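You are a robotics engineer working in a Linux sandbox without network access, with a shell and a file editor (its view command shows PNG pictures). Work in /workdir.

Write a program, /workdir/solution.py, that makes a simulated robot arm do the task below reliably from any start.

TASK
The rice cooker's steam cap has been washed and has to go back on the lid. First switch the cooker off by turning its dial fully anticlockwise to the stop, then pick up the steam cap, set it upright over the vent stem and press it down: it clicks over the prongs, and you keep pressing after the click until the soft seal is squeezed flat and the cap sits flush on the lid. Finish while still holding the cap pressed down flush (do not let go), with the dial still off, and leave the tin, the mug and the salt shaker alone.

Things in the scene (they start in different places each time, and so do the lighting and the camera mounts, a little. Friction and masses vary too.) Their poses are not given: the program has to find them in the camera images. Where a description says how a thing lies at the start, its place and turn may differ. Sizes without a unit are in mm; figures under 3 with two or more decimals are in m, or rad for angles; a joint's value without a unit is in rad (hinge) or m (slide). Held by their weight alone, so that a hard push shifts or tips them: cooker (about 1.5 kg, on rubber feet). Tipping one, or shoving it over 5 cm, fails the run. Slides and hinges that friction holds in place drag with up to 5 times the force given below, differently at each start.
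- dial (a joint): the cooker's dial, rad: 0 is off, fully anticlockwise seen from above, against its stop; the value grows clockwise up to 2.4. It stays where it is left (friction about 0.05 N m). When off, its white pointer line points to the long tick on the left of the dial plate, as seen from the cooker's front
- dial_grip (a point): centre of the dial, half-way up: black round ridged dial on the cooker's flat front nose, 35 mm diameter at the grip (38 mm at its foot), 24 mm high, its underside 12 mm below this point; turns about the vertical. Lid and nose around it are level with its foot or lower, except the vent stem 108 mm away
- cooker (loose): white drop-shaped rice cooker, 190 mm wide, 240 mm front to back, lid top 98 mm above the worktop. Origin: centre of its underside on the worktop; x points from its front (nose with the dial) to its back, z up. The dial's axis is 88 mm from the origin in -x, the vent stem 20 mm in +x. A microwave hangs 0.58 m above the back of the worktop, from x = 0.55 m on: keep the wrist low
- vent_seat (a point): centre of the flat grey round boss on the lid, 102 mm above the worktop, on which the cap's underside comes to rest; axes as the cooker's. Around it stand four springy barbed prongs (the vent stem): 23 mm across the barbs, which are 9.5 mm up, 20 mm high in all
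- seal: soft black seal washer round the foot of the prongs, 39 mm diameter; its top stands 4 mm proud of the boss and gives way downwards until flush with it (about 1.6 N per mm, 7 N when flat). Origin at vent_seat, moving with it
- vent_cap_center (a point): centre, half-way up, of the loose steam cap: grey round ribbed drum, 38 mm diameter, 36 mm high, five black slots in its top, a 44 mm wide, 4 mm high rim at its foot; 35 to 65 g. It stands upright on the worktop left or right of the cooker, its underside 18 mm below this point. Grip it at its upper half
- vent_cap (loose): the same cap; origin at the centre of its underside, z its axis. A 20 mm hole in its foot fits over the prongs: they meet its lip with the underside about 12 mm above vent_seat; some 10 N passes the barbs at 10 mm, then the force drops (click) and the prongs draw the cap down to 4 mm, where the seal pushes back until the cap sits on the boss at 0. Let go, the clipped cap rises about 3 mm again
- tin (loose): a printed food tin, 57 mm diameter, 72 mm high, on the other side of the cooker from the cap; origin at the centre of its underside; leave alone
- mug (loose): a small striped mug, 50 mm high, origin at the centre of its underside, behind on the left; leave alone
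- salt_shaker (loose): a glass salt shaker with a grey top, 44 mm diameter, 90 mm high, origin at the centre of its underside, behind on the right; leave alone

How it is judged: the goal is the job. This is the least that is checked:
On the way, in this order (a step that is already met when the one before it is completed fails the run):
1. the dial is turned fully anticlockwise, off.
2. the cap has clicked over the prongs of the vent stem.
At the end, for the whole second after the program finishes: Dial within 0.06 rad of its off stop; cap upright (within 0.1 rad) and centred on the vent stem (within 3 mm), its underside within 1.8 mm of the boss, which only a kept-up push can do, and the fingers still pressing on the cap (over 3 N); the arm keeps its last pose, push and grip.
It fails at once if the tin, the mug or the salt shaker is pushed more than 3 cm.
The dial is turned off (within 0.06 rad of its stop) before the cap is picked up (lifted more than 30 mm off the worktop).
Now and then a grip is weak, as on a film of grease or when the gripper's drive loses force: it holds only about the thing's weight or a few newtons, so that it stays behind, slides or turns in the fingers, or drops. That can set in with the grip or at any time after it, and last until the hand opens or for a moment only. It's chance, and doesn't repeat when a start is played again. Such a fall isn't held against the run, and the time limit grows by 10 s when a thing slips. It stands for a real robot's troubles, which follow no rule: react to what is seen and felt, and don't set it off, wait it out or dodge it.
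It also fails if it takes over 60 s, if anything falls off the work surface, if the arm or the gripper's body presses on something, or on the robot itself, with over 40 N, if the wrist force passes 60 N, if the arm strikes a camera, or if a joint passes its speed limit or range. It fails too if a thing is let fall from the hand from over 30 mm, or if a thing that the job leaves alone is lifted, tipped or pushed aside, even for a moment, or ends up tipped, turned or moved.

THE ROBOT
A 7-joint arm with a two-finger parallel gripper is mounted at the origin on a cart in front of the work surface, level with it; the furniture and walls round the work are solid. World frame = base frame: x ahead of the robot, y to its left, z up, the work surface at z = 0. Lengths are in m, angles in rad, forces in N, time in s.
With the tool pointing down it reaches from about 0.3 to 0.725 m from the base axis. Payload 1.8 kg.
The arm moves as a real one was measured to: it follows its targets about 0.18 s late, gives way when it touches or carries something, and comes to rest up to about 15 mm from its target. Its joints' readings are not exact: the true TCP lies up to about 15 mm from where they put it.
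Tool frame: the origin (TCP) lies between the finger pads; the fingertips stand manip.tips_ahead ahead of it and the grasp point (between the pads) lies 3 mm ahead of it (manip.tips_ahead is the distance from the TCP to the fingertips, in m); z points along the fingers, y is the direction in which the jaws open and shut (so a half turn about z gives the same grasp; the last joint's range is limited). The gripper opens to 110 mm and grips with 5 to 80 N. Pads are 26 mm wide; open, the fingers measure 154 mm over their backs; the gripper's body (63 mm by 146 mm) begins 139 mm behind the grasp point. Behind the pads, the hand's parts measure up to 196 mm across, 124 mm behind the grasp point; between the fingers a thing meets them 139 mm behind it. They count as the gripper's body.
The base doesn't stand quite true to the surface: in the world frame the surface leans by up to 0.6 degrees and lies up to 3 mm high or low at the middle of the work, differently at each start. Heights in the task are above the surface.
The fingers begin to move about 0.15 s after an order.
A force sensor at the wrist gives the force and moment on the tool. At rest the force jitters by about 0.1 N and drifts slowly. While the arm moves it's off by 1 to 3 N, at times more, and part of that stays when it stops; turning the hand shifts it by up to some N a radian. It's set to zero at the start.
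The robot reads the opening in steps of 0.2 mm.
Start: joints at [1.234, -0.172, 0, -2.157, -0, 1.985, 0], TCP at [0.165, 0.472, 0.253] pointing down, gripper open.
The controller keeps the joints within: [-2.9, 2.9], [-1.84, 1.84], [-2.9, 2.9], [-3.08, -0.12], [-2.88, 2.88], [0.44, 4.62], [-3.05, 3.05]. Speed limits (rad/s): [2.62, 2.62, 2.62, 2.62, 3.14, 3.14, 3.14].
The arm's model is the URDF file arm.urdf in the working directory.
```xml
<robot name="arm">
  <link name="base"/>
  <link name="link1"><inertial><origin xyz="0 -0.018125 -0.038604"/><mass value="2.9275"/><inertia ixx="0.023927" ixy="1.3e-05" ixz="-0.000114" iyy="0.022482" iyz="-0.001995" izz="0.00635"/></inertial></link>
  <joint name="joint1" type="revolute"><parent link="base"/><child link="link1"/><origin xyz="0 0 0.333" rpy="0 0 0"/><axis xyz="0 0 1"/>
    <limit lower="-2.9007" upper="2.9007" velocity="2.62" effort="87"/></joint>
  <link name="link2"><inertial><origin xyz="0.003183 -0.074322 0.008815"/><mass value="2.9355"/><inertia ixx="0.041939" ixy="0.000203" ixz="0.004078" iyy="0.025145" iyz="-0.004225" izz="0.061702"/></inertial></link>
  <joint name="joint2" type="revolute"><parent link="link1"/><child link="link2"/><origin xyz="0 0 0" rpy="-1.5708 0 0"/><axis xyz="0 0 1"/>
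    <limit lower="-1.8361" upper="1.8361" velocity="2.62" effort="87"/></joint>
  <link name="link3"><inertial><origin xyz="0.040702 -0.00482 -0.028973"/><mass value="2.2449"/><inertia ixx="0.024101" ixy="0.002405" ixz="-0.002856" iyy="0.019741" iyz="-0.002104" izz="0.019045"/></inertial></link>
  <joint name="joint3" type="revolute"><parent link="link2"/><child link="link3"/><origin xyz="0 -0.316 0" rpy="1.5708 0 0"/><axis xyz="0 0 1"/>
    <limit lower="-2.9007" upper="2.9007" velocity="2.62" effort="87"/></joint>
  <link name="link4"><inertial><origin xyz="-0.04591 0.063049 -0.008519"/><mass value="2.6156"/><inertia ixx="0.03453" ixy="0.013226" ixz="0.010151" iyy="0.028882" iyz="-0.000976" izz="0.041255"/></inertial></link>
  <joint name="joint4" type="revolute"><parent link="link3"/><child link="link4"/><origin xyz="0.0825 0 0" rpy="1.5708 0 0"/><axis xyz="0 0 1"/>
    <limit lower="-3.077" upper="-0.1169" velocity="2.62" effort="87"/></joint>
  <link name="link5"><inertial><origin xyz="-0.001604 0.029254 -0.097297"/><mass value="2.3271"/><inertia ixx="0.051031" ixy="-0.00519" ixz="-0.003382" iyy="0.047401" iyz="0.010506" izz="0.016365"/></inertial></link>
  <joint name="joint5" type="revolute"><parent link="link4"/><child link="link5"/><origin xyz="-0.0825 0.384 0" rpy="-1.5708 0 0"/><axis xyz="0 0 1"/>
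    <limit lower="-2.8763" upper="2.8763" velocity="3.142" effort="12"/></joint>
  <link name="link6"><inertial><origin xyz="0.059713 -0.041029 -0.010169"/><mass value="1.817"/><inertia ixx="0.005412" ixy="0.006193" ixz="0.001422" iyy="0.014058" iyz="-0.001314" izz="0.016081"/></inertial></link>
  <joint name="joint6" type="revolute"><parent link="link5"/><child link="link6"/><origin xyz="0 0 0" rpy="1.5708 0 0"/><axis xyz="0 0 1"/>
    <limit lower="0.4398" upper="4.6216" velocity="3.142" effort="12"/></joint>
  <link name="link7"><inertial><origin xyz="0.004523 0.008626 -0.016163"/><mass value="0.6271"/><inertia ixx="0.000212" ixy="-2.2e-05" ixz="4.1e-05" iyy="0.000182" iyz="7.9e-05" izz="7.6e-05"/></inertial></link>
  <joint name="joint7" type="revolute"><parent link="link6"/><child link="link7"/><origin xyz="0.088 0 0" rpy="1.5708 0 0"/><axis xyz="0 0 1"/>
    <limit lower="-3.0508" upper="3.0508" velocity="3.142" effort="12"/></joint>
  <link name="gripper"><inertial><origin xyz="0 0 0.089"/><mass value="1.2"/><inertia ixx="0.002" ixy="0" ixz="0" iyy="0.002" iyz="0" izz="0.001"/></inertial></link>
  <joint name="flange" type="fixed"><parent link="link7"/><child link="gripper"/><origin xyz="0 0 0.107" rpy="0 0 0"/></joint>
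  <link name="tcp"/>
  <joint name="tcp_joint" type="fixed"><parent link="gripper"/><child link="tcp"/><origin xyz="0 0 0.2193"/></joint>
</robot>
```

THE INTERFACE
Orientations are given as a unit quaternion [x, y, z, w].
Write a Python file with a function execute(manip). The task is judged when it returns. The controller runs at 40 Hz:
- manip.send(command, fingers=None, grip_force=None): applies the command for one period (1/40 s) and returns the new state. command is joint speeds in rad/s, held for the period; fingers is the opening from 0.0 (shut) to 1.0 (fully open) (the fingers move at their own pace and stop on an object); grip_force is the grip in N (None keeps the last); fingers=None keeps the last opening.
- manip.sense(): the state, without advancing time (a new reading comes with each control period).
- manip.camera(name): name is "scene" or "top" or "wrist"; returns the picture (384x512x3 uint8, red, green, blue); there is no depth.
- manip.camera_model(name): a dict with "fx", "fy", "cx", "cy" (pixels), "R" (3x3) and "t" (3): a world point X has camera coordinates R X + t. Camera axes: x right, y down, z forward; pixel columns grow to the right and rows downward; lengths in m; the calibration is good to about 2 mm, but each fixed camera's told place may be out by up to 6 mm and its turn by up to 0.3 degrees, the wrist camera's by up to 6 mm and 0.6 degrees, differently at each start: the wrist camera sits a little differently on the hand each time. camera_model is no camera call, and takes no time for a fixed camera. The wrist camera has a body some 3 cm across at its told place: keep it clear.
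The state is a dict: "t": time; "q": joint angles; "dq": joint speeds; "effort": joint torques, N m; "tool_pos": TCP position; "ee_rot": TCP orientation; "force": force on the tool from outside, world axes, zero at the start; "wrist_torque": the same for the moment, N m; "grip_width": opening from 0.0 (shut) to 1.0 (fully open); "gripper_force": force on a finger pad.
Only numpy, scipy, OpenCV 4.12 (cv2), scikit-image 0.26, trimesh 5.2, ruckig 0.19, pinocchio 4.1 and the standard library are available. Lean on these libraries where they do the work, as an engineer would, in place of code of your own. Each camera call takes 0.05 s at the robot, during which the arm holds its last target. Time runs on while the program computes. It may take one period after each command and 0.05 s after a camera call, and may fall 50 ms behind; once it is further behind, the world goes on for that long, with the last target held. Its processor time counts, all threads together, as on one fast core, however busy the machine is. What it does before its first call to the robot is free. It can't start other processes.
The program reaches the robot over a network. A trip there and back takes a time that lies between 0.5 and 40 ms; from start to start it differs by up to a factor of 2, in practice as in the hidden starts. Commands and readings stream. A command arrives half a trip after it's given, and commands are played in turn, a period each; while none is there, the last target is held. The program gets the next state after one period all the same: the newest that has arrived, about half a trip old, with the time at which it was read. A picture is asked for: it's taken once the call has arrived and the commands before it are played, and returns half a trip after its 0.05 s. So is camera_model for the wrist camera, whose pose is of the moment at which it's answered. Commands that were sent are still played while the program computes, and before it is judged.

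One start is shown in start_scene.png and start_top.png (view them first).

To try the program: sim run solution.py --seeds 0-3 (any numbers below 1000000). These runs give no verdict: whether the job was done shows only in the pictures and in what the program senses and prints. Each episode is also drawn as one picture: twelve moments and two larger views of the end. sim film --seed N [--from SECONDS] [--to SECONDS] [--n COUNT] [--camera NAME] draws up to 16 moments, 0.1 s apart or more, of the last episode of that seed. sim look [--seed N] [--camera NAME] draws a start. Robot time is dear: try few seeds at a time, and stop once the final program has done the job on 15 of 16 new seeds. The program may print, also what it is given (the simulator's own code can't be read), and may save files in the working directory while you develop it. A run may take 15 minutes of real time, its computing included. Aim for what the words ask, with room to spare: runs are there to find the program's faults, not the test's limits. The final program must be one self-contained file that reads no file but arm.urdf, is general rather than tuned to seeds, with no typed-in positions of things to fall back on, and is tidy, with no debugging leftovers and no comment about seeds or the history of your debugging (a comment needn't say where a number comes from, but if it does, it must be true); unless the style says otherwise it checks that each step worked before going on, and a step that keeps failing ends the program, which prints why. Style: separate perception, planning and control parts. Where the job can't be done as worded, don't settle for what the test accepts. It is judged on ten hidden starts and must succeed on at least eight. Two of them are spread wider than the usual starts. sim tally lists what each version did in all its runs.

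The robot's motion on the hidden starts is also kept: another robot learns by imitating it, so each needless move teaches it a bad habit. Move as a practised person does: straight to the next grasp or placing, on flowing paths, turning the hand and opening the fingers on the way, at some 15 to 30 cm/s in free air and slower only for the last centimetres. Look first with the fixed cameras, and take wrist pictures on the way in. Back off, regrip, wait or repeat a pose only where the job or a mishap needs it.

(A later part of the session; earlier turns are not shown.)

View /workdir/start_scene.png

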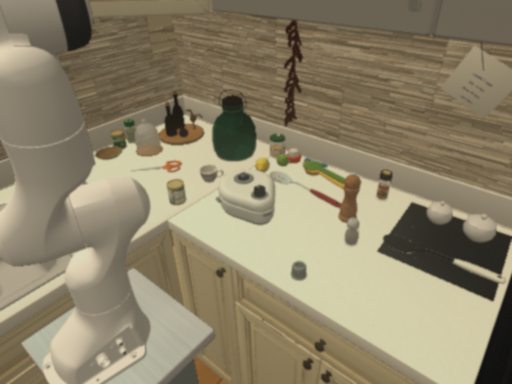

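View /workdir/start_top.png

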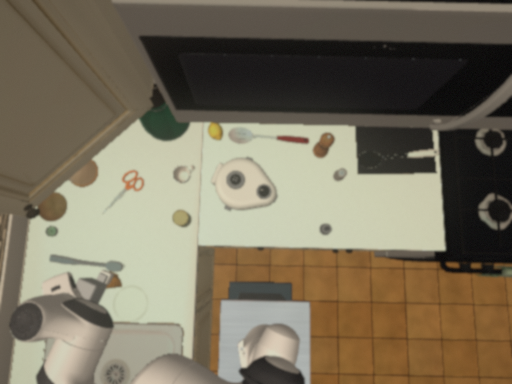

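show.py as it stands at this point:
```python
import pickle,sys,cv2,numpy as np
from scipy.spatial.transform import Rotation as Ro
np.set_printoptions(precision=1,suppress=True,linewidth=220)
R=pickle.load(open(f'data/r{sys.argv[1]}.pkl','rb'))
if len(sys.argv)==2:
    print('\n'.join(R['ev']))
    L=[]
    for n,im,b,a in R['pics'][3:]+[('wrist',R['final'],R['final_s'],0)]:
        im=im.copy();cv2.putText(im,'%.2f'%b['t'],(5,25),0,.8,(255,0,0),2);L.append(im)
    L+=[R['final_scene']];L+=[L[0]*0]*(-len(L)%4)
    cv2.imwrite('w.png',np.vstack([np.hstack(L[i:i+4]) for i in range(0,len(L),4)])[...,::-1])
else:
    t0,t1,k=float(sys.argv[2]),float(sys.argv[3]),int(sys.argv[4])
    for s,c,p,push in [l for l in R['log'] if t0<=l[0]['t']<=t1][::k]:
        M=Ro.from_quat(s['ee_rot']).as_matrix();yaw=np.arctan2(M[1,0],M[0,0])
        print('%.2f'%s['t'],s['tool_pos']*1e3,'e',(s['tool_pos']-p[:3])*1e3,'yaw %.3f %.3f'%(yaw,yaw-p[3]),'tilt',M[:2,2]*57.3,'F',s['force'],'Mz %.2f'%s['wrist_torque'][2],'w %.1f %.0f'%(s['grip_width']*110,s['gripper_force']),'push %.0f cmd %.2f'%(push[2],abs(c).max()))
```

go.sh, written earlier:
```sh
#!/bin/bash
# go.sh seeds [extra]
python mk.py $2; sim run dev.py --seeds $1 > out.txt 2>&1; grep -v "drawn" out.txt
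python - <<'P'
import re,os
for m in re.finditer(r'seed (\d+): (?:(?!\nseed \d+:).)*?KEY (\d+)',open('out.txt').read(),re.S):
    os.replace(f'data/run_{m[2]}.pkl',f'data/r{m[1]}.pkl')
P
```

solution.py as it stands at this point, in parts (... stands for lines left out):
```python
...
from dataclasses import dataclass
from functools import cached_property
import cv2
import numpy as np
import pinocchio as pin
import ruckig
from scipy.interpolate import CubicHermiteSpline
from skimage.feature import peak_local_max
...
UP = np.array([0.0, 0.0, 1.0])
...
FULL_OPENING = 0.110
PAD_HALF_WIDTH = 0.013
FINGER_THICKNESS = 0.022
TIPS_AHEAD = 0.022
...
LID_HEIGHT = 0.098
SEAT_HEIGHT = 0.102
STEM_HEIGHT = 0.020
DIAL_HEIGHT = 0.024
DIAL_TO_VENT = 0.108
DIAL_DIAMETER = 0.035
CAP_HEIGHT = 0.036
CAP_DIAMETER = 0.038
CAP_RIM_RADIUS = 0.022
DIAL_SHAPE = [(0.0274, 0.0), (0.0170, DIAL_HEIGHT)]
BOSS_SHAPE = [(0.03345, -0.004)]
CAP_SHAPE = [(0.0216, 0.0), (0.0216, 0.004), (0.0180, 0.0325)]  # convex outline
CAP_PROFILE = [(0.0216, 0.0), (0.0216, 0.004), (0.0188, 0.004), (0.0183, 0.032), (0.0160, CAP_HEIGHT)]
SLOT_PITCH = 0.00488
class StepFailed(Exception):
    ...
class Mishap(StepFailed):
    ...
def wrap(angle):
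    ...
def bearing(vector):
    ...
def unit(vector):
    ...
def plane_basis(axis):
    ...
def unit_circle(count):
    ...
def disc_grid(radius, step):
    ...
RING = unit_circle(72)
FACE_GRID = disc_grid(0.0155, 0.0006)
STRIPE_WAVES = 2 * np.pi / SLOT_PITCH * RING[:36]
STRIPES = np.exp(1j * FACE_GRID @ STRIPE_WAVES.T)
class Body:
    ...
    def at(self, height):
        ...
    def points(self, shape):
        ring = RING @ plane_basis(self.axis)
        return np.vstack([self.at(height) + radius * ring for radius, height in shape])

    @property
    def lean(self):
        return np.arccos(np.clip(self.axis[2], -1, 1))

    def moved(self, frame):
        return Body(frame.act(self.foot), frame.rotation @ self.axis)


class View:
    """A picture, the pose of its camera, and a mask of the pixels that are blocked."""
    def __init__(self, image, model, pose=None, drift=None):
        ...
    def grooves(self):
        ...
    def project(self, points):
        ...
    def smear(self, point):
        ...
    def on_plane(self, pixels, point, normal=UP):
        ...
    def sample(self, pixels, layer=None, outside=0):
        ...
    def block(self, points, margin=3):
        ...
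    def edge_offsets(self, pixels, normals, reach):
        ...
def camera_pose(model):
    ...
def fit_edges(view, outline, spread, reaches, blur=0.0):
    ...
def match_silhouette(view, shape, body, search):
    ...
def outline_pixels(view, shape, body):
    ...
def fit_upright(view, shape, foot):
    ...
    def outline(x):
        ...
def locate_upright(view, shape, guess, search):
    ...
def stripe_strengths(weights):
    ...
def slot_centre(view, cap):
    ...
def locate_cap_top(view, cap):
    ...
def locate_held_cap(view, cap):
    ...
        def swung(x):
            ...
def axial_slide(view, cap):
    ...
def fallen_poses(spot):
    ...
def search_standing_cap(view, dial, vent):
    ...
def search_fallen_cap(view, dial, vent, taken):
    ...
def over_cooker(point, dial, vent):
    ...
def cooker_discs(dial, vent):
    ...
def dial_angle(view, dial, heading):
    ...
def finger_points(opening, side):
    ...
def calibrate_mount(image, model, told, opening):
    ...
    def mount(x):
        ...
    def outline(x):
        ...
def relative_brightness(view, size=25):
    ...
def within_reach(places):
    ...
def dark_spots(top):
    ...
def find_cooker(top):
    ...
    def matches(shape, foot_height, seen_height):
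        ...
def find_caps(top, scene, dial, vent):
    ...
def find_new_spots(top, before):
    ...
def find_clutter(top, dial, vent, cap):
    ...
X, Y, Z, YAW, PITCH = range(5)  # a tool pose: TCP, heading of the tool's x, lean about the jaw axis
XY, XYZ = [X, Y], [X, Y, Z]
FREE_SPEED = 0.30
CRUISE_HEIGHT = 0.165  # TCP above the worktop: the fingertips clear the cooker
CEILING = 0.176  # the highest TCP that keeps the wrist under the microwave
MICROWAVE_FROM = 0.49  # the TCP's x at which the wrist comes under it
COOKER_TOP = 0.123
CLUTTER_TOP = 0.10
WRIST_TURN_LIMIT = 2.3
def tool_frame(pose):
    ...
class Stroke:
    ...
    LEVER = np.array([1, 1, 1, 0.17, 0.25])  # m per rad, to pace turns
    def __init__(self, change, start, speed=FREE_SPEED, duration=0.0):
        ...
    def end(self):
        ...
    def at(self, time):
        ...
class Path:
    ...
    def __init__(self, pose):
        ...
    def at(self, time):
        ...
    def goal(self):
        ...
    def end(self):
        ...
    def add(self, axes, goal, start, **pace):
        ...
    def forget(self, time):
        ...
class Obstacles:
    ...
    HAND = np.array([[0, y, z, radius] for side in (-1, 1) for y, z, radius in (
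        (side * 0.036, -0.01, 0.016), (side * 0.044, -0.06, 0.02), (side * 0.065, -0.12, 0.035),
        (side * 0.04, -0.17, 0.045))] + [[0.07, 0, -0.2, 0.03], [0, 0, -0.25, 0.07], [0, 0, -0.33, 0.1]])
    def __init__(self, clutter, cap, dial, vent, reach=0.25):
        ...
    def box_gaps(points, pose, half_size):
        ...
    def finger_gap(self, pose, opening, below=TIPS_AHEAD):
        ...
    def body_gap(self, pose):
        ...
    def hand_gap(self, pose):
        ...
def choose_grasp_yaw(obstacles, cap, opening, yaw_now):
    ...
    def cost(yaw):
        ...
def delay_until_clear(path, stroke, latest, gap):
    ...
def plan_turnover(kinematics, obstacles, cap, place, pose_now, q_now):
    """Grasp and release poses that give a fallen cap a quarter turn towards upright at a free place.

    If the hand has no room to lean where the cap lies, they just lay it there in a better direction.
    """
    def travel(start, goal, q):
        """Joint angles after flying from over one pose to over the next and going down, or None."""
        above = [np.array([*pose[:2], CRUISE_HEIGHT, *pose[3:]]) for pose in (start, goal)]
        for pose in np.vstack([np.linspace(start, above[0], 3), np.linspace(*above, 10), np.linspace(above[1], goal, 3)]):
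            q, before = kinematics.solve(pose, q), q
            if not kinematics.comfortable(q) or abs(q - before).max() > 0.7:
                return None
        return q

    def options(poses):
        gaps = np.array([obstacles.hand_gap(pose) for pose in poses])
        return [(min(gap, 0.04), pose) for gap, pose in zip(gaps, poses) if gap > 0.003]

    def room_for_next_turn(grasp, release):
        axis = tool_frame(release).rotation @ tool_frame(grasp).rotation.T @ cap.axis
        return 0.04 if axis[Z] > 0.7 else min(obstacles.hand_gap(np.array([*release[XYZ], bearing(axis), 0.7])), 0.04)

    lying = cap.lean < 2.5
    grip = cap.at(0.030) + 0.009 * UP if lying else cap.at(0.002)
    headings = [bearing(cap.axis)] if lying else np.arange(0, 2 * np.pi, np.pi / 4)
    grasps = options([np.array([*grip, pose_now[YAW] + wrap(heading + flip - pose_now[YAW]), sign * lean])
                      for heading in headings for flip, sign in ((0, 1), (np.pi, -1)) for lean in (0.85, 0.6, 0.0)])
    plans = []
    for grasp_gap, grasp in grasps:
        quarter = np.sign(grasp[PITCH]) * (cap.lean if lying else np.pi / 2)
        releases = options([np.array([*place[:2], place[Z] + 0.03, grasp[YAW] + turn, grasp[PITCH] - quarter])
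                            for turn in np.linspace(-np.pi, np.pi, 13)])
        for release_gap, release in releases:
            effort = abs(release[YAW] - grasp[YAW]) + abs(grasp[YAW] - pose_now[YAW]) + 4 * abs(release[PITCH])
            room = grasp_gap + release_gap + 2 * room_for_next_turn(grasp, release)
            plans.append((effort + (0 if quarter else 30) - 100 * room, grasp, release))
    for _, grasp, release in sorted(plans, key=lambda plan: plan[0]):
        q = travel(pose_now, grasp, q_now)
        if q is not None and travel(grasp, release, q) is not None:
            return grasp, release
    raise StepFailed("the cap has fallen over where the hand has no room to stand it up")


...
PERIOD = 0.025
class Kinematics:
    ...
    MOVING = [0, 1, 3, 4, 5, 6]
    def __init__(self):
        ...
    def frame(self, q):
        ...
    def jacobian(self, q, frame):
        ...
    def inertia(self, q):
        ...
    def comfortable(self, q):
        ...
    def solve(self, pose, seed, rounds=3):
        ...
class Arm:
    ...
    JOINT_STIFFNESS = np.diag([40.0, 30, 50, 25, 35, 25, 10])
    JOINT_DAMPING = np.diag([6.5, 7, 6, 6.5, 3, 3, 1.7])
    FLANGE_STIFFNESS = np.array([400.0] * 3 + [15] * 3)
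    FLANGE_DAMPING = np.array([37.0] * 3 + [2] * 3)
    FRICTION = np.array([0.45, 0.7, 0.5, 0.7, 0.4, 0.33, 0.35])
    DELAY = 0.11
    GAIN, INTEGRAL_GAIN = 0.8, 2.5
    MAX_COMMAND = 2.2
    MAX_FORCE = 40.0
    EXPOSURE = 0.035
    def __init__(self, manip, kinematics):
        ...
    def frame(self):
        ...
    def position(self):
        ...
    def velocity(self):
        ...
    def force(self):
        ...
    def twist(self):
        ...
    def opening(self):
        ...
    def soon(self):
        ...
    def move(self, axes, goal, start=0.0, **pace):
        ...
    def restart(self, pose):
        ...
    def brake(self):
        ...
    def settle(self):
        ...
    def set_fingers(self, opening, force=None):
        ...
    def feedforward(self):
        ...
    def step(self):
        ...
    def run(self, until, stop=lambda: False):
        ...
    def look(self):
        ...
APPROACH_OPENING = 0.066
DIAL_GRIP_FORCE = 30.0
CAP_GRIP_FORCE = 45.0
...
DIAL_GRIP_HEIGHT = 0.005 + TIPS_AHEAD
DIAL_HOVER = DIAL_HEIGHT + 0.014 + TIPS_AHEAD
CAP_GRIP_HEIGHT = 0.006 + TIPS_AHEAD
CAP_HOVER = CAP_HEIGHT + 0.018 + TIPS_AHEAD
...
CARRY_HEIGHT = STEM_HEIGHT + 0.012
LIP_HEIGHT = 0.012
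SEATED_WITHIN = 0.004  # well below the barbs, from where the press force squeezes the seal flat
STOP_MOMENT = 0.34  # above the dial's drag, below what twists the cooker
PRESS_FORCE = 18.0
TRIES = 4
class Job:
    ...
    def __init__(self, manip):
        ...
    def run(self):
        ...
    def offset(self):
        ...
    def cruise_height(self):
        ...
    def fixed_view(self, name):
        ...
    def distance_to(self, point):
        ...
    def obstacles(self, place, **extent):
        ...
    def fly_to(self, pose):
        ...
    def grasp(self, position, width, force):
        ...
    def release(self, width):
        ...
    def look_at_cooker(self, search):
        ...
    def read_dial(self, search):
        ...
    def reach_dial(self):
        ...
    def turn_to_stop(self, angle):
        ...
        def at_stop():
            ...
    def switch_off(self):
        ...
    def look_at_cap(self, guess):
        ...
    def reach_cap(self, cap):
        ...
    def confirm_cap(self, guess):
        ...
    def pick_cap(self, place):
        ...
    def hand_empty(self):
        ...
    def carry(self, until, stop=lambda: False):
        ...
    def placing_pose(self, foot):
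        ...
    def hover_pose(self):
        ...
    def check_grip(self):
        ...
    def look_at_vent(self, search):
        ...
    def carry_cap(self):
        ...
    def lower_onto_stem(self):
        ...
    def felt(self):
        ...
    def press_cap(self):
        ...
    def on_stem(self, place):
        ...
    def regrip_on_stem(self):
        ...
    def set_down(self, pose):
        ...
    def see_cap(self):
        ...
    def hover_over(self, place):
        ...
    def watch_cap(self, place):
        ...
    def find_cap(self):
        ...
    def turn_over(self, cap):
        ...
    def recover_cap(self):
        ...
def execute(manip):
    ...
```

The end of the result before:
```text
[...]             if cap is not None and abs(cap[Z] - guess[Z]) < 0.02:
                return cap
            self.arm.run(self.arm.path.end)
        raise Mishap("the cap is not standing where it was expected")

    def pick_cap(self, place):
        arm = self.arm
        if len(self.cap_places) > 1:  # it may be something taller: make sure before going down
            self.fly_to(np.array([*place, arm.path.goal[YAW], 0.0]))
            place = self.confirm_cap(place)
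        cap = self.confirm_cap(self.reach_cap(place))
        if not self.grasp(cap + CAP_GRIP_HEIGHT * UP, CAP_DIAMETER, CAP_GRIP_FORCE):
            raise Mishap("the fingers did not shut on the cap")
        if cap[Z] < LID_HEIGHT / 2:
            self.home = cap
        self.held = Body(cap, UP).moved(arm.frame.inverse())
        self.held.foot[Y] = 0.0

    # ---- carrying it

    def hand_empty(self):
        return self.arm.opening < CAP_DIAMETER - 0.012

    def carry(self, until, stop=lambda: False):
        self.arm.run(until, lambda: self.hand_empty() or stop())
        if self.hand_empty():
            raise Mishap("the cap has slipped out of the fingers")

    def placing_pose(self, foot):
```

```bash
cd /workdir && sed -n 1100,1320p solution.py; cat go.sh p.py x_drop.py rec.py; sim tally | tail -40
```

```text
    def placing_pose(self, foot):
        """The tool pose, at its present heading, that holds the cap upright with its underside here."""
        lean = np.arctan2(self.held.axis[X], -self.held.axis[Z])
        pose = np.array([0, 0, 0, self.arm.path.goal[YAW], -lean if abs(lean) > 0.06 else 0.0])
        pose[XYZ] = foot - tool_frame(pose).rotation @ self.held.foot
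        return pose

    def hover_pose(self):
        pose = self.placing_pose(self.vent + CARRY_HEIGHT * UP)
        if pose[X] > MICROWAVE_FROM:
            pose[Z] = min(pose[Z], CEILING + self.offset[Z])
        return pose

    def check_grip(self):
        """Measure the cap in the hand as it leaves its support; it must have come along, upright."""
        view, tool = self.arm.look()
        gripped = self.held
        cap = locate_held_cap(view, gripped.moved(tool))
        if cap is None:
            raise Mishap("the cap is no longer upright between the fingers")
        self.held = cap.moved(tool.inverse())
        if self.held.foot[Z] - gripped.foot[Z] > 0.006 or self.held.axis @ gripped.axis < np.cos(0.12):
            raise Mishap("the cap is slipping in the fingers")

    def look_at_vent(self, search):
        """Update the vent's place, and the cap's in the hand if it has moved; True if the vent is seen."""
        view, tool = self.arm.look()
        cap = self.held.moved(tool)
        top = locate_cap_top(view, cap)
        if top is None:
            raise Mishap("the cap is no longer upright between the fingers")
        if np.linalg.norm(top - cap.at(CAP_HEIGHT)) > 0.002:
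            self.held = Body(top - CAP_HEIGHT * cap.axis, cap.axis).moved(tool.inverse())
        view.block(self.held.moved(tool).points(CAP_SHAPE))
        vent = locate_upright(view, BOSS_SHAPE, self.vent, search)
        if vent is not None:
            self.vent = vent
        return vent is not None

    def carry_cap(self):
        """Lift the cap, check the grip, and arc over to just above the stem."""
        arm = self.arm
        obstacles = self.obstacles(self.held.moved(arm.frame).foot)
        hover = self.hover_pose()
        rise = arm.move([Z], hover[Z], speed=0.25)
        travel = arm.move(XY, hover[XY], start=rise.start + 0.3)
        delay_until_clear(arm.path, travel, rise.end,
                          lambda pose: obstacles.finger_gap(pose, CAP_DIAMETER, CAP_GRIP_HEIGHT))
        self.carry(rise.start + 0.25)
        self.check_grip()
        self.carry(travel.end - 0.55)
        self.look_at_vent(20)
        arm.move(XYZ + [PITCH], self.hover_pose()[XYZ + [PITCH]], duration=0.4)
        self.carry(arm.path.end - 0.2)

    # ---- pressing it on

    def lower_onto_stem(self):
        """Line the cap up with the stem and go down until the prongs meet its lip."""
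        arm = self.arm
        for _ in range(TRIES - 1):
            seen = self.look_at_vent(0) or self.look_at_vent(25)
            seated = self.placing_pose(self.vent)
            if seen and np.linalg.norm((seated - arm.path.goal)[XY + [PITCH]] * [1, 1, 0.1]) < 0.007:
                align = arm.move(XY + [PITCH], seated[XY + [PITCH]])
                descent = arm.move([Z], seated[Z] + LIP_HEIGHT / 2, start=align.start + 0.05, speed=0.035)
                self.carry(descent.start + 0.1)
                self.rest_force = arm.force
                self.carry(descent.end, lambda: self.felt() > 2.5)
                if arm.position[Z] - seated[Z] > LIP_HEIGHT + 0.005:  # on top of the prongs: a nudge may centre it
                    self.carry(descent.end, lambda: self.felt() > 6)
                if arm.position[Z] - seated[Z] < LIP_HEIGHT + 0.005:
                    return
                print("Recovering: the cap has landed on top of the prongs.")
                arm.settle()
            self.carry(arm.move(XYZ + [PITCH], self.hover_pose()[XYZ + [PITCH]], speed=0.1).end)
        raise Mishap("the cap will not go over the prongs")

    def felt(self):
        """The upward force on the tool since it was last free."""
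        return (self.arm.force - self.rest_force)[Z]

    def press_cap(self):
        """Push through the click until the cap stands still under the full force, and check its height."""
        arm = self.arm
        arm.restart(arm.path.goal)
        arm.touching = True
        push, steady, deadline = 4.0, 0, arm.clock + 3.5
        while steady < 6:
            if arm.clock > deadline or self.hand_empty():
                raise Mishap("the cap does not take the push")
            sinking = arm.velocity[Z] < -0.015  # ease off through the click, for a soft landing
            rate = -12.0 if sinking and push > 10 else min(5 * (PRESS_FORCE + 0.5 - self.felt()), 18.0)
            push = np.clip(push + rate * PERIOD, 0.0, PRESS_FORCE + 8)
            arm.push = -push * UP
            arm.path.base[Z] = arm.position[Z]
            arm.step()
            steady = steady + 1 if not sinking and self.felt() > PRESS_FORCE - 2 else 0
        view, tool = arm.look()
        cap = self.held.moved(tool)
        slide = axial_slide(view, cap)
        if slide is None or self.held.foot[Z] - slide < TIPS_AHEAD + 0.0015:
            raise Mishap("the fingers have slid down the cap")
        height = cap.at(slide)[Z] - self.vent[Z]
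        if abs(height) > SEATED_WITHIN:
            raise Mishap(f"the cap has stopped {1000 * height:.0f} mm above its seat")
        print(f"Done: dial off, cap seated and held down with {self.felt():.0f} N.")

    # ---- after a mishap

    def on_stem(self, place):
        return np.linalg.norm((place - self.vent)[:2]) < 0.008

    def regrip_on_stem(self):
        """Grip the cap where it sits on the prongs, clipped or not."""
        arm = self.arm
        if self.distance_to(self.vent) > 0.012 or arm.path.goal[PITCH]:
            self.fly_to(np.array([*self.vent, arm.path.goal[YAW], 0.0]))
        cap = Body(self.vent + LIP_HEIGHT * UP, UP)
        if not self.grasp(cap.at(CAP_GRIP_HEIGHT), CAP_DIAMETER, CAP_GRIP_FORCE):
            raise Mishap("the fingers did not shut on the cap")
        view, tool = arm.look()
        top = locate_cap_top(view, cap)
        if top is None:
            raise Mishap("the cap is not upright on the stem")
        self.held = Body(top - CAP_HEIGHT * UP, UP).moved(tool.inverse())
        self.rest_force = arm.force

    def set_down(self, pose):
        """Lower what is held at a pose until it touches, let go, and lift the fingers clear."""
        arm = self.arm
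        if self.distance_to(pose) > 0.05 or abs(pose - arm.path.goal)[[YAW, PITCH]].max() > 0.3:
            self.fly_to(pose)
        approach = arm.move(XYZ + [PITCH], (pose + [0, 0, 0.012, 0, 0])[XYZ + [PITCH]], speed=0.18)
        creep = arm.move([Z], pose[Z] - 0.012, start=approach.end - 0.15, speed=0.03)
        arm.run(approach.end - 0.3, self.hand_empty)
        self.rest_force = arm.force
        arm.run(creep.end, lambda: self.hand_empty() or self.felt() > 4)
        arm.settle()
        self.release(CAP_DIAMETER + 0.012)

    def see_cap(self):
        view, _ = self.arm.look()
        return (search_standing_cap(view, self.dial, self.vent)
                or search_fallen_cap(view, self.dial, self.vent, self.clutter + self.offset[:2]))

    def hover_over(self, place):
        """Go to look at a place from above, with the camera facing away from the base."""
        yaw = np.clip(self.arm.path.goal[YAW], bearing(place) - 1.5, bearing(place) + 1.5)
        self.fly_to(np.array([*(place[:2] - 0.025 * np.array([np.cos(yaw), np.sin(yaw)])), 0.0, yaw, 0.0]))
        self.arm.run(self.arm.clock + 0.25)

    def watch_cap(self, place):
        """The cap's pose, seen from above this place, once it has stopped rolling; None if out of sight."""
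        for _ in range(2 * TRIES):
            self.hover_over(place)
            cap = self.see_cap()
            if cap is None or cap.lean < 0.1 or np.linalg.norm((cap.at(CAP_HEIGHT / 2) - place)[:2]) < 0.005:
                return cap
            place = cap.at(CAP_HEIGHT / 2)
        raise StepFailed("the cap keeps rolling")

    def find_cap(self):
        """Look for the cap between the fingers, then from above, then wherever the top camera sees a change."""
        arm = self.arm
        here = arm.path.goal
        if here[Z] < self.cruise_height - 0.015 and here[PITCH] == 0:
            cap = search_standing_cap(arm.look()[0], self.dial, self.vent)
            if cap is not None and self.distance_to(cap.foot) < 0.02:
                return cap
        arm.set_fingers(FULL_OPENING if here[Z] > self.cruise_height - 0.015 else APPROACH_OPENING)
        cap = self.watch_cap(here[XYZ])
        if cap is None:
            self.hover_over(np.array([0.27, -0.32 * np.sign(self.home[Y] - self.vent[Y]), 0.0]))  # out of the picture
            places = [*find_new_spots(self.fixed_view("top"), self.first_top)[:3], *self.cap_places]
            cap = next(filter(None, (self.watch_cap(place + self.offset) for place in places)), None)
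        if cap is None:
            raise StepFailed("the cap cannot be found")
        arm.set_fingers(APPROACH_OPENING)
        return cap

    def turn_over(self, cap):
        """Take the fallen cap with the hand leaning one way and put it down leaning the other."""
        arm = self.arm
        obstacles = self.obstacles(self.home, reach=0.6)
        grasp, release = plan_turnover(arm.kinematics, obstacles, cap, self.home, arm.path.goal, arm.reference)
        self.fly_to(grasp)
        arm.run(arm.move([Z], min(grasp[Z] + 0.055, arm.path.goal[Z]), speed=0.2).end - 0.1)
        score, seen = match_silhouette(arm.look()[0], CAP_PROFILE, cap, 25)
        shift = seen.foot - cap.foot if score > 0.7 else np.zeros(3)
        if self.grasp(grasp[XYZ] + shift, CAP_DIAMETER + 0.002, CAP_GRIP_FORCE):
            self.set_down(release)
        else:
            self.release(CAP_DIAMETER + 0.012)

    def recover_cap(self):
        """Get the cap standing upright and the hand open; returns where the cap stands."""
        arm = self.arm
        at_stem = arm.touching or self.distance_to(self.vent) < 0.012 and arm.position[Z] < self.vent[Z] + 0.05
        arm.settle() if arm.touching else arm.brake()
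        if self.held is not None and not self.hand_empty() and not at_stem:
            self.set_down(self.placing_pose(self.home))
        self.release(APPROACH_OPENING - 0.005)
        for _ in range(TRIES):
            cap = self.find_cap()
            if cap.lean < 0.1:
                return cap.foot
            self.turn_over(cap)
        raise StepFailed("the cap will not stand upright")


def execute(manip):
    try:
        Job(manip).run()
    except StepFailed as reason:
        print(f"Stopped: {reason}.")
#!/bin/bash
# go.sh seeds [extra]
python mk.py $2; sim run dev.py --seeds $1 > out.txt 2>&1; grep -v "drawn" out.txt
python - <<'P'
import re,os
for m in re.finditer(r'seed (\d+): (?:(?!\nseed \d+:).)*?KEY (\d+)',open('out.txt').read(),re.S):
    os.replace(f'data/run_{m[2]}.pkl',f'data/r{m[1]}.pkl')
P
s=open('/workdir/solution.py').read()
def rep(a,b):
    global s
    assert s.count(a)==1,a
    s=s.replace(a,b)
def between(a,b,new):
    global s
    i=s.index(a);j=s.index(b,i) if b else len(s);s=s[:i]+new+s[j:]
def save(): open('/workdir/solution.py','w').write(s)

# fault injection: the fingers let go once, at a share of the carry that depends on the start
_send=Proxy.send;F={}
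def send(s,c,fingers=None,grip_force=None):
    j=CUR['job'];a=j.arm
    if j.held is not None and 'done' not in F:
        F.setdefault('d0',j.distance_to(j.vent));share=SHARES[int(abs(REC['top']['t'][0])*1e6)%len(SHARES)]
        if 't' not in F and j.distance_to(j.vent)<share*F['d0']: F['t']=a.clock;print('DROP at',share,a.position*1e3)
    if 't' in F and a.clock<F['t']+.2: fingers=.45
    elif 't' in F: F['done']=1
    return _send(s,c,fingers,grip_force)
Proxy.send=send
SHARES=[.75,.6,.45,.3]

import pickle, time, traceback
np.set_printoptions(precision=1,suppress=True,linewidth=200)
REC=dict(log=[],pics=[],ev=[],looks=[]);CUR={}
class Proxy:
    def __init__(s,m): s.m=m;s.tips_ahead=m.tips_ahead
    def send(s,c,fingers=None,grip_force=None):
        st=s.m.send(c,fingers=fingers,grip_force=grip_force);a=CUR['job'].arm
        REC['log'].append((st,np.array(c),a.path.at(st['t']),a.push.copy()));return st
    def sense(s): return s.m.sense()
    def camera(s,n):
        b=s.m.sense();im=s.m.camera(n);REC['pics'].append((n,im,b,s.m.sense()));return im
    def camera_model(s,n):
        r=s.m.camera_model(n);REC[n]=r;return r
def fmt(r):
    if isinstance(r,Body): return f'{r.foot*1e3} ax {r.axis*57.3}'
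    if isinstance(r,np.ndarray): return str(r*1e3)
    if isinstance(r,tuple): return ' '.join(map(fmt,r))
    if isinstance(r,float): return '%.3f'%r
    return str(r)
def now(): return REC['log'][-1][0]['t'] if REC['log'] else 0
def trace(owner,name):
    f=owner[name] if isinstance(owner,dict) else getattr(owner,name)
    def g(*a,**k):
        t=now()
        try: r=f(*a,**k)
        except Exception as e: REC['ev'].append('%.2f-%.2f %s RAISED %r'%(t,now(),name,e));raise
        REC['ev'].append('%.2f-%.2f %s %s'%(t,now(),name,fmt(r))+(' held '+fmt(CUR['job'].held) if name in('check_grip','look_at_vent','pick_cap','regrip_on_stem') and CUR['job'].held else ''));return r
    if isinstance(owner,dict): owner[name]=g
    else: setattr(owner,name,g)
for n in ('fit_upright','dial_angle','axial_slide','plan_turnover','find_new_spots','choose_grasp_yaw','find_cooker'): trace(globals(),n)
for n in [k for k,v in vars(Job).items() if callable(v) and k[0]!='_' and k not in('distance_to','obstacles','run','felt','hand_empty','carry','placing_pose','hover_pose','fixed_view','on_stem')]: trace(Job,n)
_look=Arm.look
def look(s):
    v,tool=_look(s);REC['looks'].append((len(REC['pics'])-1,v.pose.homogeneous,tool.homogeneous,s.opening));return v,tool
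Arm.look=look
def execute(manip):
    try:
        j=Job.__new__(Job);CUR['job']=j;j.__init__(Proxy(manip));REC['mount']=j.arm.mount.homogeneous;j.run();print('DONE')
    except StepFailed as e: print('STOPPED',e)
    except Exception: traceback.print_exc();print(traceback.format_exc())
    k="%05d"%(abs(REC["top"]["t"][0])*1e6%1e5)
    REC['final']=manip.camera('wrist');REC['final_scene']=manip.camera('scene');REC['final_s']=manip.sense()
    print('KEY',k,'t %.1f'%now(),'force',REC['final_s']['force'])
    pickle.dump(REC,open(f'/workdir/data/run_{k}.pkl','wb'))
version 1, probe.py: 2 runs, on seeds 0-1; peak wrist force 0 N, highest fall 0 mm, largest shift of a thing to be left alone 0 mm
version 2, probe.py: 24 runs, on seeds 0-23; peak wrist force 0 N, highest fall 0 mm, largest shift of a thing to be left alone 0 mm
version 3, ex1.py: 1 runs, on seeds 0; peak wrist force 2 N, highest fall 0 mm, largest shift of a thing to be left alone 0 mm
version 4, dev.py: 7 runs, on seeds 0-6; peak wrist force 22 N, highest fall 0 mm, largest shift of a thing to be left alone 0 mm
version 5, dev.py: 2 runs, on seeds 7-8; peak wrist force 20 N, highest fall 0 mm, largest shift of a thing to be left alone 0 mm
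version 6, dev.py: 6 runs, on seeds 9-14; peak wrist force 20 N, highest fall 0 mm, largest shift of a thing to be left alone 0 mm
version 7, dev.py: 2 runs, on seeds 14-15; peak wrist force 22 N, highest fall 0 mm, largest shift of a thing to be left alone 0 mm
version 8, dev.py: 4 runs, on seeds 16-19; peak wrist force 42 N, highest fall 104 mm, largest shift of a thing to be left alone 0 mm
version 9, dev.py: 5 runs, on seeds 16,18-21; peak wrist force 13 N, highest fall 94 mm, largest shift of a thing to be left alone 0 mm
version 10, dev.py: 5 runs, on seeds 16,18-21; peak wrist force 19 N, highest fall 99 mm, largest shift of a thing to be left alone 0 mm
The program as it stands hasn't run.
```

```bash
cd /workdir && python - <<'E'
from p import *
rep("""        if self.grasp(grasp[XYZ] + shift, CAP_DIAMETER + 0.002, CAP_GRIP_FORCE):""",
"""        width = CAP_DIAMETER - 0.003 if cap.lying else CAP_DIAMETER + 0.002  # by its tapered top, or by its rim
        if self.grasp(grasp[XYZ] + shift, width, CAP_GRIP_FORCE):""")
rep("""    def moved(self, frame):""","""    @property
    def lying(self):
        return 0.7 < self.lean < 2.5

    def moved(self, frame):""")
rep("""    lying = cap.lean < 2.5
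    grip = cap.at(0.030) + 0.009 * UP if lying else cap.at(0.002)
    headings = [bearing(cap.axis)] if lying else""","""    grip = cap.at(0.030) + 0.009 * UP if cap.lying else cap.at(0.002)
    headings = [bearing(cap.axis)] if cap.lying else""")
rep("(cap.lean if lying else np.pi / 2)","(cap.lean if cap.lying else np.pi / 2)")
rep("""        arm.settle() if arm.touching else arm.brake()
""","""        if arm.touching:
            arm.settle()
        else:
            arm.brake()
""")
save()
E
./go.sh 20,21 x_drop.py; python show.py 20 | tail -50; python show.py 21 | tail -50
```

```text
seed 20: ran (35.5 s, 0.38 s of it while the program computed)
  peaks (forces smoothed over 0.04 s; joint_speed as a share of its limit): {'wrist_N': 46.95, 'joint_speed': 0.67}
  printed:
    DROP at 0.6 [451.3 253.5 162. ]
    Recovering: the cap is no longer upright between the fingers.
    STOPPED the hand has run into something
    KEY 30197 t 34.0 force [ 5.1 -1.9 29.3]
seed 21: ran (35.55 s, 0.23 s of it while the program computed)
  peaks (forces smoothed over 0.04 s; joint_speed as a share of its limit): {'wrist_N': 17.76, 'joint_speed': 0.7}
  printed:
    DROP at 0.75 [522.5 228.9 164.6]
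    Recovering: the cap has slipped out of the fingers.
    Recovering: the cap is slipping in the fingers.
    Done: dial off, cap seated and held down with 18 N.
    DONE
    KEY 21388 t 34.1 force [-0.8  0.7 18. ]
2 run
5.37-5.52 release None
0.00-5.52 switch_off None
5.52-5.52 choose_grasp_yaw 0.733
7.54-7.54 fit_upright [411.1 382.1   6.5] 1.000
7.54-7.54 look_at_cap [411.1 382.1   6.5] [409.3 384.3   1.7]
5.52-7.91 reach_cap [411.1 382.1   6.9]
7.91-7.91 fit_upright [412.5 385.1   8.6] 1.000
7.91-7.91 look_at_cap [412.5 385.1   8.6] [410.5 384.6   1.9]
7.91-7.91 confirm_cap [410.5 384.6   1.9]
7.91-9.00 grasp True
5.52-9.00 pick_cap None held [-1.4  0.  28.6] ax [ -0.1  -0.  -57.3]
9.40-9.40 check_grip None held [-0.6  0.6 27.8] ax [ -0.7  -1.3 -57.3]
10.54-10.54 look_at_vent RAISED Mishap('the cap is no longer upright between the fingers')
9.00-10.54 carry_cap RAISED Mishap('the cap is no longer upright between the fingers')
10.54-12.31 fly_to None
12.31-12.66 release None
10.54-12.66 set_down None
12.66-12.71 release None
12.71-13.28 fly_to None
12.71-13.53 hover_over None
13.53-13.53 see_cap None
12.71-13.53 watch_cap None
13.53-16.55 fly_to None
13.53-16.80 hover_over None
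16.80-16.80 find_new_spots [[423.3 187.8   0. ]]
16.80-19.12 fly_to None
16.80-19.37 hover_over None
19.37-19.37 see_cap [433.3 189.6  42.9] ax [ -0.   -0.  -57.3]
16.80-19.37 watch_cap [433.3 189.6  42.9] ax [ -0.   -0.  -57.3]
12.71-19.37 find_cap [433.3 189.6  42.9] ax [ -0.   -0.  -57.3]
19.37-19.37 plan_turnover [ 433.3  189.6   40.9 1570.8  850. ] [ 410.5  384.6   31.9 1570.8 -720.8]
19.37-20.88 fly_to None
21.78-22.88 grasp True
22.88-25.65 fly_to None
27.48-27.73 release None
22.88-27.73 set_down None
19.37-27.73 turn_over None
27.73-29.70 fly_to None
27.73-29.95 hover_over None
29.95-29.95 see_cap [419.1 380.5  30.7] ax [ 0.  57.  -5.7]
29.95-30.52 fly_to None
29.95-30.77 hover_over None
30.77-30.77 see_cap [420.1 381.6  30.7] ax [ 0.  57.  -5.7]
27.73-30.77 watch_cap [420.1 381.6  30.7] ax [ 0.  57.  -5.7]
27.73-30.77 find_cap [420.1 381.6  30.7] ax [ 0.  57.  -5.7]
30.77-30.77 plan_turnover [ 420.1  411.4   36.7 1570.8  850. ] [ 410.5  384.6   31.9 -523.6 -820.5]
30.77-32.11 fly_to None
33.01-34.05 grasp RAISED StepFailed('the hand has run into something')
30.77-34.05 turn_over RAISED StepFailed('the hand has run into something')
10.54-34.05 recover_cap RAISED StepFailed('the hand has run into something')
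13.69-14.14 fly_to None
13.69-14.39 hover_over None
14.39-14.39 see_cap [510.1 137.6  32.2] ax [-28.5  49.4  -5.7]
11.47-14.39 watch_cap [510.1 137.6  32.2] ax [-28.5  49.4  -5.7]
11.47-14.39 find_cap [510.1 137.6  32.2] ax [-28.5  49.4  -5.7]
14.39-14.39 plan_turnover [ 495.2  163.5   38.2 2094.4  850. ] [ 502.6  320.5   36.2 1047.2 -820.5]
14.39-16.12 fly_to None
17.02-18.12 grasp True
18.12-21.04 fly_to None
22.69-22.94 release None
18.12-22.94 set_down None
14.39-22.94 turn_over None
22.94-24.97 fly_to None
22.94-25.22 hover_over None
25.22-25.22 see_cap [513.7 323.6   6.4] ax [ 0.   0.  57.3]
22.94-25.22 watch_cap [513.7 323.6   6.4] ax [ 0.   0.  57.3]
22.94-25.22 find_cap [513.7 323.6   6.4] ax [ 0.   0.  57.3]
11.10-25.22 recover_cap [513.7 323.6   6.4]
25.22-25.22 choose_grasp_yaw 0.562
25.43-25.43 fit_upright [514.5 323.6   7.1] 1.000
25.43-25.43 look_at_cap [514.5 323.6   7.1] [513.7 323.9   6.4]
25.22-26.23 reach_cap [514.5 323.6   6.4]
26.23-26.23 fit_upright [513.8 326.    8. ] 1.000
26.23-26.23 look_at_cap [513.8 326.    8. ] [512.4 326.    5. ]
26.23-26.23 confirm_cap [512.4 326.    5. ]
26.23-27.27 grasp True
25.22-27.27 pick_cap None held [-0.6  0.  30.7] ax [ -0.1   0.  -57.3]
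27.67-27.67 check_grip RAISED Mishap('the cap is slipping in the fingers')
27.27-27.67 carry_cap RAISED Mishap('the cap is slipping in the fingers')
27.81-28.13 release None
27.67-28.13 set_down None
28.13-28.18 release None
28.18-28.18 find_cap [511.9 326.    4.4] ax [ 0.   0.  57.3]
27.67-28.18 recover_cap [511.9 326.    4.4]
28.18-28.18 choose_grasp_yaw 0.467
28.18-28.75 reach_cap [511.9 326.    4.4]
28.75-28.75 fit_upright [513.4 325.4   7.3] 0.971
28.75-28.75 look_at_cap [513.4 325.4   7.3] [512.5 325.5   5.4]
28.75-28.75 confirm_cap [512.5 325.5   5.4]
28.75-29.79 grasp True
28.18-29.79 pick_cap None held [-1.   0.  29.1] ax [ -0.1  -0.  -57.3]
30.19-30.19 check_grip None held [-0.6  0.3 28.6] ax [ -0.9  -1.1 -57.3]
31.46-31.46 fit_upright [575.3 -35.6 110.7] 1.000
31.46-31.46 look_at_vent True held [-0.6  0.3 28.6] ax [ -0.9  -1.1 -57.3]
29.79-31.90 carry_cap None
31.90-31.90 fit_upright [571.6 -34.9 109.2] 1.000
31.90-31.90 look_at_vent True held [-0.6  0.3 28.6] ax [ -0.9  -1.1 -57.3]
31.90-32.87 lower_onto_stem None
34.07-34.07 axial_slide -0.000
32.87-34.07 press_cap None
```

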